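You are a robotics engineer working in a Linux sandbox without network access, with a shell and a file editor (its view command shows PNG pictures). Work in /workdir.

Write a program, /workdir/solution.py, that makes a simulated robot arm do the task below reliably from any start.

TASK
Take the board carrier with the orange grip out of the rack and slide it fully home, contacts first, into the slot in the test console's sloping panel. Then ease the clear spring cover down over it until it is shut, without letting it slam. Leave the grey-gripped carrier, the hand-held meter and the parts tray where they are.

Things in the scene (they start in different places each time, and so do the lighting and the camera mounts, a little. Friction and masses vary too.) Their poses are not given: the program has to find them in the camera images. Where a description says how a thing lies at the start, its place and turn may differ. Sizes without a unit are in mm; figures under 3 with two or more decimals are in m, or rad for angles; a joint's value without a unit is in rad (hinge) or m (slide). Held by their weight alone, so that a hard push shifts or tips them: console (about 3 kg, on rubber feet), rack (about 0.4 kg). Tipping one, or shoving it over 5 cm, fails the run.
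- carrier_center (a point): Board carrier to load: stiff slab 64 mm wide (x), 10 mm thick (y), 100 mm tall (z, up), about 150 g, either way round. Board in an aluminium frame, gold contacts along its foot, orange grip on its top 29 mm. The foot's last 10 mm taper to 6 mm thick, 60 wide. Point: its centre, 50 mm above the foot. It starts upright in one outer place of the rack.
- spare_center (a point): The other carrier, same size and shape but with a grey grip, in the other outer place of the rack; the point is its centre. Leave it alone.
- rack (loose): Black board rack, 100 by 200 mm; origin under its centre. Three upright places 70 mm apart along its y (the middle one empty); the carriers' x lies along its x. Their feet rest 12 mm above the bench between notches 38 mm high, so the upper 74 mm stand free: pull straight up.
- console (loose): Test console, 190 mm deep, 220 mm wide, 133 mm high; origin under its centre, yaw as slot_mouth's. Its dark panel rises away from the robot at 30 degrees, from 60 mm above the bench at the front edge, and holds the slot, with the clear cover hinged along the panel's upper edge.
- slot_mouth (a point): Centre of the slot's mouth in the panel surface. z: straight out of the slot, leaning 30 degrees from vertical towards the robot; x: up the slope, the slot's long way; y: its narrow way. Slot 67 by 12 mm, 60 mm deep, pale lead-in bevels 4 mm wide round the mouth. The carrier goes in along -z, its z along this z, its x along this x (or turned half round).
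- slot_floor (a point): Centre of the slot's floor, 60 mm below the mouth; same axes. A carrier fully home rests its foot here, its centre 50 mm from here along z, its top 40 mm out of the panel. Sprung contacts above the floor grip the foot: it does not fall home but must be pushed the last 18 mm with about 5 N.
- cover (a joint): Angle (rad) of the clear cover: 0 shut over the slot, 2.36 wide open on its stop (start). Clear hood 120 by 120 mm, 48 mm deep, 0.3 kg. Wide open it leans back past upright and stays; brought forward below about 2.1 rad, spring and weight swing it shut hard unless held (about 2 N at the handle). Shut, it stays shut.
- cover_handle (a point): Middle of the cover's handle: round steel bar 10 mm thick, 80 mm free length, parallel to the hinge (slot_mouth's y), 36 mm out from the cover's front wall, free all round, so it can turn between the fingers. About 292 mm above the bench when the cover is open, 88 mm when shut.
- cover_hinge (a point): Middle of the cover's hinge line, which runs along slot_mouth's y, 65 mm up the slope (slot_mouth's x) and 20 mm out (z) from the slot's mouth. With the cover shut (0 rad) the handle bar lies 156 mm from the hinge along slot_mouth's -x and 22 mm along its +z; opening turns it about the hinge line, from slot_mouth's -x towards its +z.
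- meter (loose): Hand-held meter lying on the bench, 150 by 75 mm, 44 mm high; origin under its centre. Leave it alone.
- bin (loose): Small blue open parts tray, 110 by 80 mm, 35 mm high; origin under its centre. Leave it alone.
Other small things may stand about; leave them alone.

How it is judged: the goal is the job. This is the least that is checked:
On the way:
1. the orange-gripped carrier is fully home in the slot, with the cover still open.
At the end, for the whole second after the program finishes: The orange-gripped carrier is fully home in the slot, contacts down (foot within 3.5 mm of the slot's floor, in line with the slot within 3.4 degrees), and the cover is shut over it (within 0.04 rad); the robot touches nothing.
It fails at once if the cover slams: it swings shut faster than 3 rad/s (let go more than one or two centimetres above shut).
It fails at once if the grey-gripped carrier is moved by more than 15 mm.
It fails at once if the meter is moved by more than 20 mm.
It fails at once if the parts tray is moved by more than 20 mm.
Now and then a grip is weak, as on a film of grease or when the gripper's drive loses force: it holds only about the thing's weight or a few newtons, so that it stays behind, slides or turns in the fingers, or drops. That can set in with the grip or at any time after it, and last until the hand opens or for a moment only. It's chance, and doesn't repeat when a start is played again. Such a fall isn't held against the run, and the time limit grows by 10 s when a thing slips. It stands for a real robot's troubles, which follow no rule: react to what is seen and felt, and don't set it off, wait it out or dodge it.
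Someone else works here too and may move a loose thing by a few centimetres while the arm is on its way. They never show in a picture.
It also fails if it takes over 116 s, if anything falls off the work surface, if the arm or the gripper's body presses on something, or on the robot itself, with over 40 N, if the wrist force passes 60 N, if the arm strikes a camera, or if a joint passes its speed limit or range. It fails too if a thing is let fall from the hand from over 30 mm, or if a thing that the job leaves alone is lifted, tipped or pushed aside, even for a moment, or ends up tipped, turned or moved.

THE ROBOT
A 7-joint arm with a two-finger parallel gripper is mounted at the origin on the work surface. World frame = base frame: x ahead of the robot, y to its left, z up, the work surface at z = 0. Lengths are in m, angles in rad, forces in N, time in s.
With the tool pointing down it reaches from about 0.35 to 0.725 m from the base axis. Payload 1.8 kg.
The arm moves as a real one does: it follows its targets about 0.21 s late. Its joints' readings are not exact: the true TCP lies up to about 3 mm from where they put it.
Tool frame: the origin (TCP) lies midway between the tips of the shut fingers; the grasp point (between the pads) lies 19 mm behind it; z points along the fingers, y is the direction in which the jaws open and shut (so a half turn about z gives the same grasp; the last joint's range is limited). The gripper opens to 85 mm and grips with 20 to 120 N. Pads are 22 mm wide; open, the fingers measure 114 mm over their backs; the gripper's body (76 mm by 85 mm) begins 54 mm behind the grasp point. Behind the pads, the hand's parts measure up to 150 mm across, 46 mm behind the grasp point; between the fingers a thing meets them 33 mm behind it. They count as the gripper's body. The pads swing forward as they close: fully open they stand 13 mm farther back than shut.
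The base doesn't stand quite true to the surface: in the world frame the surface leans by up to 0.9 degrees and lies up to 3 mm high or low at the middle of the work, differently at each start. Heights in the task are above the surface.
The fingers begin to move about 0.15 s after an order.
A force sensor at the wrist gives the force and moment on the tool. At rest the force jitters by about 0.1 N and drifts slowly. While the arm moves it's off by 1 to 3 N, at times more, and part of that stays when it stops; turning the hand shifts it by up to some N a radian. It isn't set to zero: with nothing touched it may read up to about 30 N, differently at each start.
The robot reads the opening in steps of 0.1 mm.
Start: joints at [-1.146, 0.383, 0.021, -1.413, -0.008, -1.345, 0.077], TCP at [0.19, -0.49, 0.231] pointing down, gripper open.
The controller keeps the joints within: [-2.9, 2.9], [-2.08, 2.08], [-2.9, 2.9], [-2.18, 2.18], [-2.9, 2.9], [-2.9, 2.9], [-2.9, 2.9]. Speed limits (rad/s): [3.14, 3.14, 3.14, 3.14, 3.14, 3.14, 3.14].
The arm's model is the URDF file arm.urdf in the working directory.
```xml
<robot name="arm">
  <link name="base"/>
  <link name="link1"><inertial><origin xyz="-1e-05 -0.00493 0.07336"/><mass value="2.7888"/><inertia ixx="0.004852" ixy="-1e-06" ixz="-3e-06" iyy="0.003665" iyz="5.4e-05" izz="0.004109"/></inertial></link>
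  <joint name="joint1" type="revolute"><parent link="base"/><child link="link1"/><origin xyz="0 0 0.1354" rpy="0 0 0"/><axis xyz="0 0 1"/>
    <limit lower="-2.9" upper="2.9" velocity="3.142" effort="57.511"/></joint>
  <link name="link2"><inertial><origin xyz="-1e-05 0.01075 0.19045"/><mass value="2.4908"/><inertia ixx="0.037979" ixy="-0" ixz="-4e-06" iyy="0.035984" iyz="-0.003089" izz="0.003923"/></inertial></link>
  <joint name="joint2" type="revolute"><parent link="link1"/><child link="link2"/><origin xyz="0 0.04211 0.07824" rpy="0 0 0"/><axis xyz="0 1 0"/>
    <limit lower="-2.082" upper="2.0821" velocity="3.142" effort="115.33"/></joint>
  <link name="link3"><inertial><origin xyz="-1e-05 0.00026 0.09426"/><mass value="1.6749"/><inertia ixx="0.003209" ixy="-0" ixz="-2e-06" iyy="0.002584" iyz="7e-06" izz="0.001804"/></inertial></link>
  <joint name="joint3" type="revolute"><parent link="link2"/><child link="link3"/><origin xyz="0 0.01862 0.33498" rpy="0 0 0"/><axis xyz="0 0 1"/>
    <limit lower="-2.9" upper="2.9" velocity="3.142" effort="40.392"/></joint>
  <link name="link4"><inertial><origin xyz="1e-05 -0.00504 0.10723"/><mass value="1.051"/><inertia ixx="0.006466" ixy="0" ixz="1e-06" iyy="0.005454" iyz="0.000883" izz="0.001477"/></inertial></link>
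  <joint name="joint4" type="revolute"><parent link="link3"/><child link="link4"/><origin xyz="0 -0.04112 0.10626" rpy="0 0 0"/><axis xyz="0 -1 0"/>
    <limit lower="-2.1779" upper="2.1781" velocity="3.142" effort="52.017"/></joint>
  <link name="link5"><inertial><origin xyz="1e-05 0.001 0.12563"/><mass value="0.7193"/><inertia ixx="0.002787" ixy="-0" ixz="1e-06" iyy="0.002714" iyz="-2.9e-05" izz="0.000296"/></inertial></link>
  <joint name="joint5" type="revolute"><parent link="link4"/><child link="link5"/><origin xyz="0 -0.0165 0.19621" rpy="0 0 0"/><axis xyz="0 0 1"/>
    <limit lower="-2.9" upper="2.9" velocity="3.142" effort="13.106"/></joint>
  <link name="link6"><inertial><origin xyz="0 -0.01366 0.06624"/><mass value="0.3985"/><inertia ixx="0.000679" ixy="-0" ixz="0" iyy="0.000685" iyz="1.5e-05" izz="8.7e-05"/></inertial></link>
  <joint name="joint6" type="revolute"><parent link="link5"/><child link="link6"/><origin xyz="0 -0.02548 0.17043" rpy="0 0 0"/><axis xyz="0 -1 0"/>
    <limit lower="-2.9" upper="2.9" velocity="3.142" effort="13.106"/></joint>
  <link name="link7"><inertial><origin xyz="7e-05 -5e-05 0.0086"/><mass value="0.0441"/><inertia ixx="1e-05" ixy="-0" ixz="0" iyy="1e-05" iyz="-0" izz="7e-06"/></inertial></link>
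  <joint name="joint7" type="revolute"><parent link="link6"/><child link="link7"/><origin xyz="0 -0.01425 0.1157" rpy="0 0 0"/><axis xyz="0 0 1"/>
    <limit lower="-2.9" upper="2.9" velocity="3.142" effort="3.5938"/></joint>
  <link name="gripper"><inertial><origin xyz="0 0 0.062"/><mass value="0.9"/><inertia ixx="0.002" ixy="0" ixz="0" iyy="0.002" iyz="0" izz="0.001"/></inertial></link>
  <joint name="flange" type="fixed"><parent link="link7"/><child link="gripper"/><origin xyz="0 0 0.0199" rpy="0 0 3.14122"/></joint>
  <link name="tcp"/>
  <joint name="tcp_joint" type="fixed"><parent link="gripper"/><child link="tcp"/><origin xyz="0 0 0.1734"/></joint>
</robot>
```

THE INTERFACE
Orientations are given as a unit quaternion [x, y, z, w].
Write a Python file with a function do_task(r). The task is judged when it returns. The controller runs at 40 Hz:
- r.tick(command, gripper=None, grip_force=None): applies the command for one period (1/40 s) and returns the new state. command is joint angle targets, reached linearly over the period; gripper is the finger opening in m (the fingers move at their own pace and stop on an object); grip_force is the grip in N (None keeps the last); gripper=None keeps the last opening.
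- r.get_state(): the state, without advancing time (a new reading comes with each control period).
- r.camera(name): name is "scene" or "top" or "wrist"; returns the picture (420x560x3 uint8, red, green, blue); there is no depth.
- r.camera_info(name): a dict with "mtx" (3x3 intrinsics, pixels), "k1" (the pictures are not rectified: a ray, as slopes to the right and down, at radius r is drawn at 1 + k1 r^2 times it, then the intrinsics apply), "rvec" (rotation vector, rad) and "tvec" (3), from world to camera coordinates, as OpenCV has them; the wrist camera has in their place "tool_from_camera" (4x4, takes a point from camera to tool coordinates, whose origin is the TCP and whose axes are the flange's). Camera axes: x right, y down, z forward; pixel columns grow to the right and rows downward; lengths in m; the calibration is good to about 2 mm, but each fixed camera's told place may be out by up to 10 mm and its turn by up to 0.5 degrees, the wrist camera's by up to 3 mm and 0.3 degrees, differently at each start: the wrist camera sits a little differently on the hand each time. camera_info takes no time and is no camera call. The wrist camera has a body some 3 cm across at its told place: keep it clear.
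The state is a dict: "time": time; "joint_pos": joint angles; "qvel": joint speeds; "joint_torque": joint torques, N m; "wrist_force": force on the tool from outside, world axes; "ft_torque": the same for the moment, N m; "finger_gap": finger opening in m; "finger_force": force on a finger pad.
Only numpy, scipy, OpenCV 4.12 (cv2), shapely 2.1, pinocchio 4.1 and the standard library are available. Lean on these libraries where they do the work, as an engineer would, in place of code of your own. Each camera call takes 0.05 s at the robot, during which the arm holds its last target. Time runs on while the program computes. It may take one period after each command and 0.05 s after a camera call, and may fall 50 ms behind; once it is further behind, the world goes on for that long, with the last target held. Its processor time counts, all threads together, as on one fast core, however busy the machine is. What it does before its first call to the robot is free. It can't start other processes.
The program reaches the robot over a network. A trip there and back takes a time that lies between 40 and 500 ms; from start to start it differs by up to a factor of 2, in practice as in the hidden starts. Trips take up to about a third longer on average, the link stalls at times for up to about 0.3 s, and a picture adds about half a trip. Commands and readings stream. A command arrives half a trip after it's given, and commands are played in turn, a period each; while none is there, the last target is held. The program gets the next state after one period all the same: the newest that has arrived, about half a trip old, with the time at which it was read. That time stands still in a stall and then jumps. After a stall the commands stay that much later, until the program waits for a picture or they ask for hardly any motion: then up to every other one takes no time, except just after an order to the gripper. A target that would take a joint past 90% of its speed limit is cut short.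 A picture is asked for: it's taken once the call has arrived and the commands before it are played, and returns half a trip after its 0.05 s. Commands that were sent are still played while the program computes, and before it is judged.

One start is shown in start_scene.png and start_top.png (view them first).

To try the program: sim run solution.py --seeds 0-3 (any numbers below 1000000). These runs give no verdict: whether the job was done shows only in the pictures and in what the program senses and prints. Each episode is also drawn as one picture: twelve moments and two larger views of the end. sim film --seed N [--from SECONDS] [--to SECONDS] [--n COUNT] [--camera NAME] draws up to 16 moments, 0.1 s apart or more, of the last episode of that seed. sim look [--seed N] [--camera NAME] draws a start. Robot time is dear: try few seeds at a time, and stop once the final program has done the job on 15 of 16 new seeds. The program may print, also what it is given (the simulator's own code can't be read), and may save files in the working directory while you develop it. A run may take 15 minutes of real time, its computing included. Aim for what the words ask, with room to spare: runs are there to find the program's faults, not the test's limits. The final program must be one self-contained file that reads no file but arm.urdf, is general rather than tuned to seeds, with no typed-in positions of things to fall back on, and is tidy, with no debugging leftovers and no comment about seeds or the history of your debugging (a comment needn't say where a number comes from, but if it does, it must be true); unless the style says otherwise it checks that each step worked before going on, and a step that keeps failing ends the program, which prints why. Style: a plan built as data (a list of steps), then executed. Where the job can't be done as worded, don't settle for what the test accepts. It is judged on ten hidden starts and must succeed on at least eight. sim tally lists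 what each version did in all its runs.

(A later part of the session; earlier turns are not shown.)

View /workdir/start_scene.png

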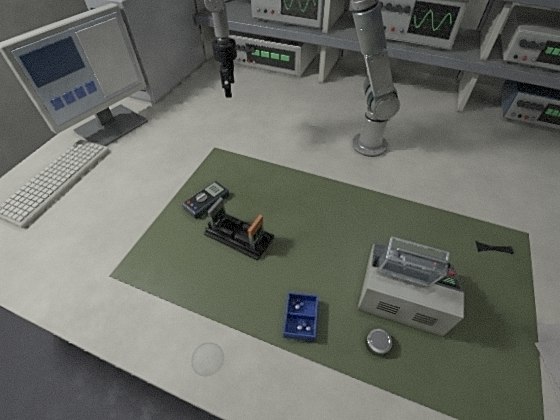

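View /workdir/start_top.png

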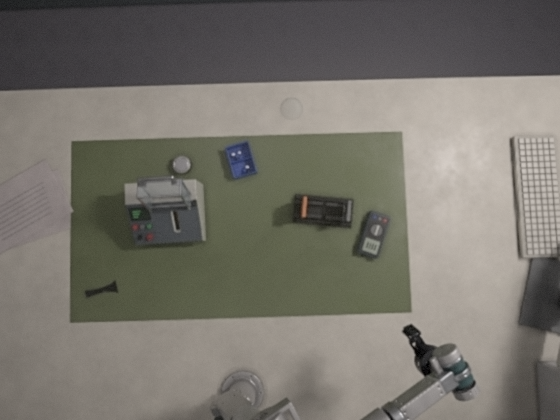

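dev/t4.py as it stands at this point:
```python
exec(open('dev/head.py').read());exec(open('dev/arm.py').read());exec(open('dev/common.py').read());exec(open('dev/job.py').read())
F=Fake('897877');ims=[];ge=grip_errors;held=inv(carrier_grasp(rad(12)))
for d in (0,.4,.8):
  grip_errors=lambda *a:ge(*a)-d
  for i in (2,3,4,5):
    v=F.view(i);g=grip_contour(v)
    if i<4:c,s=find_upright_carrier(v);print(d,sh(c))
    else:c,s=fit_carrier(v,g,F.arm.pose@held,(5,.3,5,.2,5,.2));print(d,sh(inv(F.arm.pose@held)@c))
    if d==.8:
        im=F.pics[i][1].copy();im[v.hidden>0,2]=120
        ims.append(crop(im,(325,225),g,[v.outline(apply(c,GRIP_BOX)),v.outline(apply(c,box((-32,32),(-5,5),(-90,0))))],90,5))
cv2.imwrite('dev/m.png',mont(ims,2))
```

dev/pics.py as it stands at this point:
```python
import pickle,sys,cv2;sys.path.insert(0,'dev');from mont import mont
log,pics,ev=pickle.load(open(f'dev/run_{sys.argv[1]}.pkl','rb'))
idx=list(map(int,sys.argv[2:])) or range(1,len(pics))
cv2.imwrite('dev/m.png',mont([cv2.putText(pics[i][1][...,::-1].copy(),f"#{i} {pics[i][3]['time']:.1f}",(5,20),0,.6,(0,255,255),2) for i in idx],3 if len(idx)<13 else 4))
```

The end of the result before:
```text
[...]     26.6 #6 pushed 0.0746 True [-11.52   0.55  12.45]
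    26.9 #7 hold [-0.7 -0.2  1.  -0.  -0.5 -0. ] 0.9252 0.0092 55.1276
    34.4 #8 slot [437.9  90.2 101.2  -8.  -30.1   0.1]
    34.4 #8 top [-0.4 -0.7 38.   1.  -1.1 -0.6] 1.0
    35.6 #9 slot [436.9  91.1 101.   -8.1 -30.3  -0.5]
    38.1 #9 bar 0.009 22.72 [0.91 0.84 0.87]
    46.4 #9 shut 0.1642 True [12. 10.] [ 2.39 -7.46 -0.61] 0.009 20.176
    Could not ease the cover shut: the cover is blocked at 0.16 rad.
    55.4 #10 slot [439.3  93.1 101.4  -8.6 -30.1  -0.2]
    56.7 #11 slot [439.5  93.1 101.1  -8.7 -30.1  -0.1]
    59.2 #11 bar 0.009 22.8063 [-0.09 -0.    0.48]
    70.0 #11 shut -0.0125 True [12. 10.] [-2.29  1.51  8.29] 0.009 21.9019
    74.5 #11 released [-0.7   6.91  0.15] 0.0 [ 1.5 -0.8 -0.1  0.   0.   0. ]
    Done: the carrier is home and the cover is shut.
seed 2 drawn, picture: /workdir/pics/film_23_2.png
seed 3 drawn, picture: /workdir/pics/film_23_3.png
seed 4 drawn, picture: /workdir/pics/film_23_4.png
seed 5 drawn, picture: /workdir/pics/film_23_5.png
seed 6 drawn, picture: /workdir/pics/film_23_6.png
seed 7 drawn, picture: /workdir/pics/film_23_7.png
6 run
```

```bash
cd /workdir; cat > dev/lj.py <<'E'
exec(open('dev/head.py').read());exec(open('dev/common.py').read())
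log,pics,ev=pickle.load(open(f'dev/run_{sys.argv[1]}.pkl','rb'));t0,t1,k=float(sys.argv[2]),float(sys.argv[3]),int(sys.argv[4])
L=[l for l in log if t0<=l[2]['time']<=t1];T0=fk(L[0][2]['joint_pos']);b=np.mean([l[2]['wrist_force'] for l in L[:4]],0)@T0[:3,:3]
np.set_printoptions(linewidth=220)
for q,kw,s in L[::k]:
    T=fk(s['joint_pos']);C=fk(q);print('%.1f'%s['time'],q.round(2),((s['joint_pos']-q)*1e3).round(1),((inv(C)@T)[:3,3]*1e3).round(1),(s['wrist_force']@T[:3,:3]-b).round(1),'%.0f'%(s['finger_force']))
E
python3 dev/lj.py 130008 37.5 60 18; python3 dev/lj.py 130008 27 36.5 14
cat > dev/t4.py <<'E'
for f in ('head','arm','common','job'):exec(open(f'dev/{f}.py').read())
ims=[];held=inv(carrier_grasp(rad(12)))
for k,i in (('581328',3),('581328',4),('707785',4),('453780',6),('770241',4)):
    F=Fake(k);v=F.view(i);g=grip_contour(v)
    if i<4:c,s=find_upright_carrier(v)
    else:c,s=fit_carrier(v,g,F.arm.pose@held,(8,.1,10,.05,12,.05));print(sh(inv(F.arm.pose@held)@c),s)
    ims.append(crop(F.pics[i][1],(325,215),g,[v.outline(apply(c,GRIP_BOX))],66,5))
ims.append(Fake('770241').pics[8][1][...,::-1])
cv2.imwrite('dev/m.png',mont(ims,3))
E
python3 dev/t4.py
```

View /workdir/dev/m.png

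```text
37.5 [ 0.24  0.6   0.   -0.81 -0.07 -1.57 -1.15] [-0.5 -0.   0.   0.   0.3 -0.   0. ] [-0.2  0.1  0. ] [ 0.2 -0.3 -0. ] 0
38.0 [ 0.24  0.61 -0.   -0.83 -0.07 -1.55 -1.15] [ -0.   -1.    0.1  16.9  -0.1 -17.5  -0.4] [-0.5  0.  -6.8] [-0.1 -0.2 -0.2] 0
38.5 [ 0.24  0.61 -0.   -0.88 -0.07 -1.49 -1.15] [  1.6  -4.9   0.2  48.8   0.4 -50.   -1.2] [ -0.    0.6 -21.1] [-0.5  0.2  0.5] 0
38.9 [ 0.23  0.62 -0.   -0.92 -0.07 -1.44 -1.14] [  2.9  -8.   -0.2  41.    1.  -47.8  -1.2] [  0.5  -0.5 -20.4] [-0.1 -0.7  0.1] 0
39.3 [ 0.23  0.62 -0.   -0.93 -0.07 -1.43 -1.14] [ 0.3 -1.1 -0.1  5.3  0.4 -6.6 -0.1] [-0.  -0.1 -2.6] [-0.7 -0.   0.4] 0
39.8 [ 0.23  0.62 -0.   -0.93 -0.07 -1.43 -1.14] [-0.  -0.  -0.2  0.1 -0.  -0.  -0. ] [-0.1  0.1 -0.1] [-0.8 -0.3  0.4] 0
40.2 [ 0.23  0.62 -0.   -0.93 -0.07 -1.43 -1.14] [-0.1 -0.  -0.2 -0.5  0.6 -0.5 -0.1] [-0.1 -0.3  0.2] [-1.2 -1.2  0.5] 23
40.7 [ 0.24  0.59 -0.   -0.98 -0.07 -1.41 -1.13] [ -9.2  35.7  -0.1  48.6   4.8 -19.1 -10.9] [-0.1 10.4  6.8] [-0.6 -0.7 -0.9] 23
41.1 [ 0.27  0.5  -0.   -1.1  -0.09 -1.36 -1.1 ] [-23.6  78.2  -0.  111.4   9.9 -42.7 -27. ] [-0.4 26.4 12.1] [ 1.6  2.4 -0.4] 23
41.6 [ 0.3   0.42 -0.   -1.23 -0.1  -1.3  -1.07] [-26.7  73.7  -0.3 116.3  11.  -52.1 -32.8] [-0.7 28.   5.9] [ 0.7  2.3 -2.4] 22
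42.0 [ 0.33  0.34 -0.   -1.36 -0.12 -1.24 -1.02] [-30.2  68.4  -0.5 118.4  13.7 -59.4 -39.1] [-1.  29.2  1. ] [-0.1  1.6 -4.3] 23
42.5 [ 0.37  0.28 -0.   -1.49 -0.14 -1.17 -0.98] [-31.8  58.5  -0.7 113.2  19.1 -68.7 -43.9] [-1.2 26.4 -3.5] [-1.1  0.3 -3.6] 23
43.0 [ 0.4   0.22 -0.   -1.61 -0.16 -1.09 -0.92] [-34.7  47.5  -0.5 109.2  23.3 -70.8 -49.3] [-1.3 26.5 -8. ] [-1.6 -0.1 -2.6] 23
43.4 [ 0.44  0.19 -0.   -1.72 -0.19 -1.01 -0.86] [-31.8  33.3  -2.2 103.7  26.2 -76.8 -54.1] [ -1.3  24.9 -13.2] [-1.5 -0.2  0.9] 23
43.9 [ 0.47  0.17 -0.   -1.83 -0.23 -0.92 -0.8 ] [-28.   16.8  -3.1  96.1  32.1 -83.6 -58.7] [ -1.3  22.2 -17.6] [-1.4 -1.1  0.1] 23
44.3 [ 0.49  0.17 -0.   -1.93 -0.27 -0.82 -0.73] [-23.   -1.4  -1.1  85.5  38.1 -91.  -63.1] [ -1.2  18.5 -21.3] [-2.9 -1.5 -0.6] 24
44.8 [ 0.51  0.19 -0.   -2.01 -0.33 -0.71 -0.65] [-14.8 -23.7  -0.9  73.   49.  -96.1 -69. ] [ -0.9  15.  -25.9] [-3.8 -0.9 -0.3] 24
45.2 [ 0.51  0.23 -0.   -2.07 -0.4  -0.6  -0.57] [ -4.1 -38.9  -0.4  56.2  64.8 -97.  -74.8] [ -0.7   9.  -26.6] [-5.7 -2.5 -0.5] 24
45.6 [ 0.51  0.27 -0.   -2.09 -0.43 -0.55 -0.53] [  6.  -29.6  -0.6  17.   29.4 -46.6 -29.2] [ -0.4   2.2 -15.3] [-6.5 -1.9 -0.3] 24
46.1 [ 0.51  0.27 -0.   -2.09 -0.43 -0.55 -0.53] [ 2.5 -0.8 -0.8 -0.4  0.3 -3.1  3.1] [-0.2 -0.9 -0.4] [-6.6 -1.1 -0. ] 24
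46.5 [ 0.5   0.28 -0.   -2.09 -0.44 -0.54 -0.53] [  3.8  -6.9  -0.7   2.    5.6 -11.1  -1.9] [-0.2 -0.6 -3.4] [-6.5 -1.   0.2] 24
47.0 [ 0.5   0.28 -0.   -2.1  -0.44 -0.53 -0.52] [  3.9  -6.8  -0.7   1.6   5.8 -10.7  -1.6] [-0.2 -0.7 -3.2] [-6.8 -0.8  0.1] 24
47.5 [ 0.5   0.29 -0.   -2.1  -0.45 -0.52 -0.51] [  4.   -6.8  -0.7   1.3   6.3 -10.5  -1.5] [-0.2 -0.9 -3.2] [-6.7 -0.7 -0. ] 24
47.9 [ 0.5   0.3  -0.   -2.1  -0.46 -0.51 -0.51] [  4.2  -6.9  -0.7   1.    6.7 -10.4  -1.4] [-0.1 -1.  -3.2] [-6.3 -1.3 -0.2] 24
48.4 [ 0.5   0.31 -0.   -2.1  -0.46 -0.5  -0.5 ] [  4.4  -7.   -0.7   0.8   7.1 -10.2  -3. ] [-0.  -1.2 -3.2] [-6.6 -0.8  0.1] 24
48.8 [ 0.49  0.32 -0.   -2.11 -0.47 -0.49 -0.5 ] [  4.6  -7.1  -0.7   0.5   7.4 -10.   -2.9] [ 0.  -1.3 -3.2] [-6.4 -1.   0.4] 24
49.2 [ 0.49  0.32 -0.   -2.11 -0.48 -0.48 -0.49] [ 4.7 -7.2 -0.6  0.2  7.8 -9.8 -2.8] [ 0.  -1.4 -3.2] [-6.3 -1.5 -0.1] 24
49.7 [ 0.49  0.33 -0.   -2.11 -0.49 -0.47 -0.48] [ 4.9 -7.3 -0.6  0.   8.1 -9.7 -2.7] [ 0.1 -1.5 -3.2] [-5.7 -1.3 -0. ] 24
50.1 [ 0.49  0.34 -0.   -2.11 -0.49 -0.46 -0.48] [ 5.1 -7.3 -0.5 -0.3  8.5 -9.5 -4.7] [ 0.2 -1.7 -3.2] [-6.3 -1.8 -2.3] 24
50.6 [ 0.49  0.34 -0.   -2.11 -0.49 -0.46 -0.48] [ 3.8 -2.6 -0.7 -0.8  4.3 -4.6 -0.7] [ 0.2 -1.6 -1.1] [-6.6 -2.8 -6.7] 24
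51.0 [ 0.49  0.34  0.   -2.11 -0.49 -0.46 -0.48] [ 3.1 -0.1 -0.7 -1.   2.  -1.9  1.3] [ 0.2 -1.6 -0.1] [-6.8 -2.9 -7.6] 25
51.5 [ 0.49  0.34  0.   -2.11 -0.49 -0.47 -0.48] [ 1.4  5.1 -0.7 -1.4 -2.5  3.7  4.9] [ 0.2 -1.4  2.2] [-7.1 -3.  -7.8] 25
52.0 [ 0.49  0.34  0.   -2.11 -0.49 -0.47 -0.48] [ 1.5  3.8 -0.6 -1.2 -0.6  2.2  2.1] [ 0.2 -1.4  1.6] [-5.7 -2.1 -6.6] 24
52.4 [ 0.49  0.34  0.   -2.11 -0.49 -0.47 -0.48] [ 1.5  3.7 -0.6 -1.2 -0.5  2.1  2. ] [ 0.2 -1.4  1.6] [-5.5 -2.1 -6.7] 24
52.9 [ 0.49  0.34  0.   -2.11 -0.49 -0.47 -0.48] [ 1.5  3.8 -0.6 -1.2 -0.5  2.1  2.1] [ 0.2 -1.5  1.6] [-5.6 -2.  -6.7] 24
53.3 [ 0.49  0.34  0.   -2.11 -0.49 -0.47 -0.48] [ 1.5  3.8 -0.6 -1.2 -0.5  2.1  2. ] [ 0.2 -1.4  1.6] [-5.7 -2.1 -6.7] 24
53.8 [ 0.49  0.34  0.   -2.11 -0.49 -0.47 -0.48] [ 6.   1.  15.  -0.9  1.9  1.6  0.7] [ 9.9 -5.2 -0.2] [ 0.2 -0.8 -0.8] 0
54.2 [ 0.49  0.34  0.   -2.11 -0.49 -0.47 -0.48] [ 0.6  0.  14.7 -0.9  0.3  0.3  0.2] [ 7.1 -3.6 -0.2] [-0.4 -1.4 -0.5] 0
54.6 [ 0.49  0.34  0.   -2.11 -0.49 -0.47 -0.48] [-0.1 -0.  14.7 -0.2 -0.2  0.  -0. ] [ 6.9 -3.1 -0.3] [-0.1 -1.  -0.6] 0
55.1 [ 0.49  0.34  0.   -2.11 -0.49 -0.47 -0.48] [-0.1 -0.  14.7  0.   0.1 -0.1 -0. ] [ 7.  -3.  -0.3] [-0.3 -1.5 -0.4] 0
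55.5 [ 0.49  0.33  0.   -2.11 -0.49 -0.47 -0.48] [-1.   3.1 14.7 -0.6 -2.9  3.5  2.6] [ 7.  -3.   1.1] [-0.5 -1.5 -0.5] 0
56.0 [ 0.51  0.27  0.   -2.1  -0.44 -0.54 -0.53] [-17.2  50.6   8.7 -10.8 -44.2  59.1  37.1] [ 2.9 -1.1 22.9] [-0.5 -2.3 -0.1] 0
56.5 [ 0.52  0.22  0.   -2.08 -0.4  -0.61 -0.56] [-15.   51.2   0.9 -15.  -35.4  65.3  30.2] [ 0.7 -0.2 24.2] [ 1.2 -1.6  0.1] 0
56.9 [ 0.54  0.16  0.   -2.06 -0.36 -0.69 -0.58] [-15.6  48.4   0.  -18.7 -27.4  66.9  22.5] [ 0.1  0.  24.3] [ 0.5 -1.3  1.3] 0
57.4 [ 0.56  0.11  0.   -2.03 -0.34 -0.76 -0.6 ] [-16.1  45.1  -0.1 -22.4 -21.2  68.   16.6] [-0.   0.  24.4] [-0.6  0.1 -0.4] 0
57.8 [ 0.57  0.08  0.   -2.02 -0.33 -0.81 -0.61] [ -9.6  24.9  -0.1 -14.8 -10.   40.2   7.7] [ 0.   0.  14.3] [-0.4 -1.3 -1. ] 0
27.0 [ 0.37  0.41 -0.   -1.81 -0.27 -0.67  0.76] [ 0.9 -3.2 -0.  -0.4  0.6 -2.9 -0.1] [-0.3  0.  -1.6] [-0.  -0.1  0.1] 53
27.4 [ 0.37  0.42 -0.   -1.81 -0.27 -0.67  0.76] [ 1.  -3.4 -0.  -0.3  0.9 -3.4 -0.1] [-0.4  0.  -1.7] [-0.6 -0.1 -1.6] 53
27.7 [ 0.37  0.42 -0.   -1.81 -0.27 -0.67  0.76] [ 1.3 -3.5 -0.1  0.3  1.2 -4.4  0. ] [-0.4 -0.1 -1.9] [ -3.3   1.6 -11.1] 54
28.4 [ 0.37  0.42  0.   -1.81 -0.27 -0.67  0.76] [ 1.3 -3.3 -0.1  0.6  1.3 -4.5  0. ] [-0.3 -0.2 -1.8] [ -3.8   1.5 -13.3] 55
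28.8 [ 0.37  0.42  0.   -1.81 -0.27 -0.67  0.76] [ 0.9 -1.4 -0.1  0.8  0.9 -2.9  0.1] [-0.2 -0.1 -0.9] [ -4.3   1.7 -13.4] 55
29.1 [ 0.37  0.42  0.   -1.81 -0.27 -0.67  0.76] [ 0.8 -1.2 -0.1  0.8  0.9 -2.8  0.1] [-0.2 -0.1 -0.8] [ -4.    1.7 -13.5] 55
29.5 [ 0.37  0.42  0.   -1.81 -0.27 -0.67  0.76] [ 0.8 -1.2 -0.1  0.8  0.9 -2.8  0.1] [-0.2 -0.2 -0.8] [ -4.    1.3 -13.6] 55
29.8 [ 0.37  0.42  0.   -1.81 -0.27 -0.67  0.76] [ 0.8 -1.3 -0.1  0.8  0.9 -2.8  0.1] [-0.2 -0.2 -0.9] [ -4.    1.6 -13.4] 55
30.2 [ 0.37  0.42  0.   -1.81 -0.27 -0.67  0.76] [ 0.8 -1.2 -0.1  0.8  0.9 -2.8  0.1] [-0.2 -0.2 -0.8] [ -4.    1.5 -13.6] 55
30.5 [ 0.37  0.42  0.   -1.81 -0.27 -0.67  0.76] [ 0.8 -1.3 -0.1  0.8  0.9 -2.8  0.1] [-0.2 -0.1 -0.8] [ -4.5   1.6 -13.3] 55
30.9 [ 0.37  0.42  0.   -1.81 -0.27 -0.67  0.76] [-0.9  0.3 -0.8  0.7 -2.4  1.3 -0.1] [ 1.3  0.7 -0. ] [-0.1  0.7 -0.6] 0
31.2 [ 0.38  0.4   0.   -1.81 -0.27 -0.68  0.76] [-5.1 16.  -0.9  2.5 -4.3 15.4  0.5] [2.7 0.5 7.7] [1.2 0.4 0.4] 0
31.6 [ 0.4   0.33  0.   -1.82 -0.26 -0.75  0.76] [-24.8  76.1  -0.9   6.2 -14.1  70.3   1.5] [ 8.7  1.6 37.7] [1.  1.3 1.1] 0
31.9 [ 0.42  0.27  0.   -1.81 -0.25 -0.81  0.76] [-22.8  70.9  -0.9  -1.3 -10.   76.2  -0.4] [ 8.4 -0.8 36.4] [ 0.6 -0.7  0.1] 0
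32.3 [ 0.42  0.27  0.   -1.81 -0.25 -0.82  0.76] [-3.9 12.  -1.  -2.2 -1.6 14.2 -0.6] [1.1 0.4 6.6] [ 1.1 -0.1 -0.4] 0
32.6 [ 0.42  0.27  0.   -1.81 -0.25 -0.82  0.76] [-0.2  0.6 -0.2 -2.2  0.1  0.4 -0.4] [-1.   0.7  0.9] [ 0.3  0.8 -0.1] 0
33.0 [ 0.42  0.27  0.   -1.81 -0.25 -0.82  0.76] [-0.1  0.1 -0.  -1.3  0.1 -0.1 -0.2] [-0.7  0.4  0.4] [ 0.1  0.  -0.1] 0
33.3 [ 0.41  0.26  0.   -1.78 -0.22 -0.85  0.6 ] [ 11.4   4.   -0.1 -32.7 -26.6  34.7 157.7] [-6.3 -0.8  9.3] [0.6 0.3 0.1] 0
33.7 [ 0.37  0.26  0.   -1.66 -0.15 -0.98  0.08] [  41.6    2.8    0.3 -131.1  -80.7  140.4  555.1] [-18.7 -12.4  34.9] [0.3 0.1 0.3] 0
34.0 [ 0.34  0.28  0.   -1.51 -0.1  -1.14 -0.42] [  37.   -20.3    0.2 -169.4  -58.6  179.9  579.2] [-12.2 -19.3  40.1] [ 0.3 -1.7  1. ] 0
34.4 [ 0.33  0.32  0.   -1.34 -0.08 -1.31 -0.88] [  24.4  -48.4    0.2 -192.2  -24.6  192.7  533.5] [ -2.5 -21.8  38. ] [ 1.5 -3.2 -0.9] 0
34.7 [ 0.28  0.46  0.   -1.07 -0.08 -1.45 -1.1 ] [  55.4 -154.5    0.3 -308.5  -11.8  178.3  300.2] [  0.9 -65.4  17.6] [ 1.5 -3.9  1.4] 0
35.1 [ 0.24  0.6   0.   -0.82 -0.07 -1.56 -1.15] [  52.4 -168.6    0.4 -293.    -9.5  127.7   64.6] [  3.  -64.4  -3.1] [ 3.3 -4.6  1.5] 0
35.4 [ 0.24  0.6   0.   -0.82 -0.07 -1.56 -1.15] [  3.5 -24.8   0.6 -38.2  -2.9  17.3  -4. ] [-1.3 -6.6 -2.7] [ 4.4 -4.5  0.2] 0
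35.8 [ 0.24  0.6   0.   -0.82 -0.07 -1.56 -1.15] [ 4.1 -2.2  0.8 -1.4  4.   0.5 -3.4] [ 3.9 -1.8 -0.9] [ 4.9 -3.8  0.6] 0
[-0.59  0.04  1.79  0.01  0.3   0.  ] 0.5904761904761905
[-0.74 -0.06  1.66  0.   -3.25 -0.01] 0.5769230769230769
[-0.71 -0.17  0.64 -0.01 -0.3  -0.02] 0.7719298245614035
[-1.38 -0.02 -1.22  0.01 -1.44 -0.01] 0.8070175438596491
```

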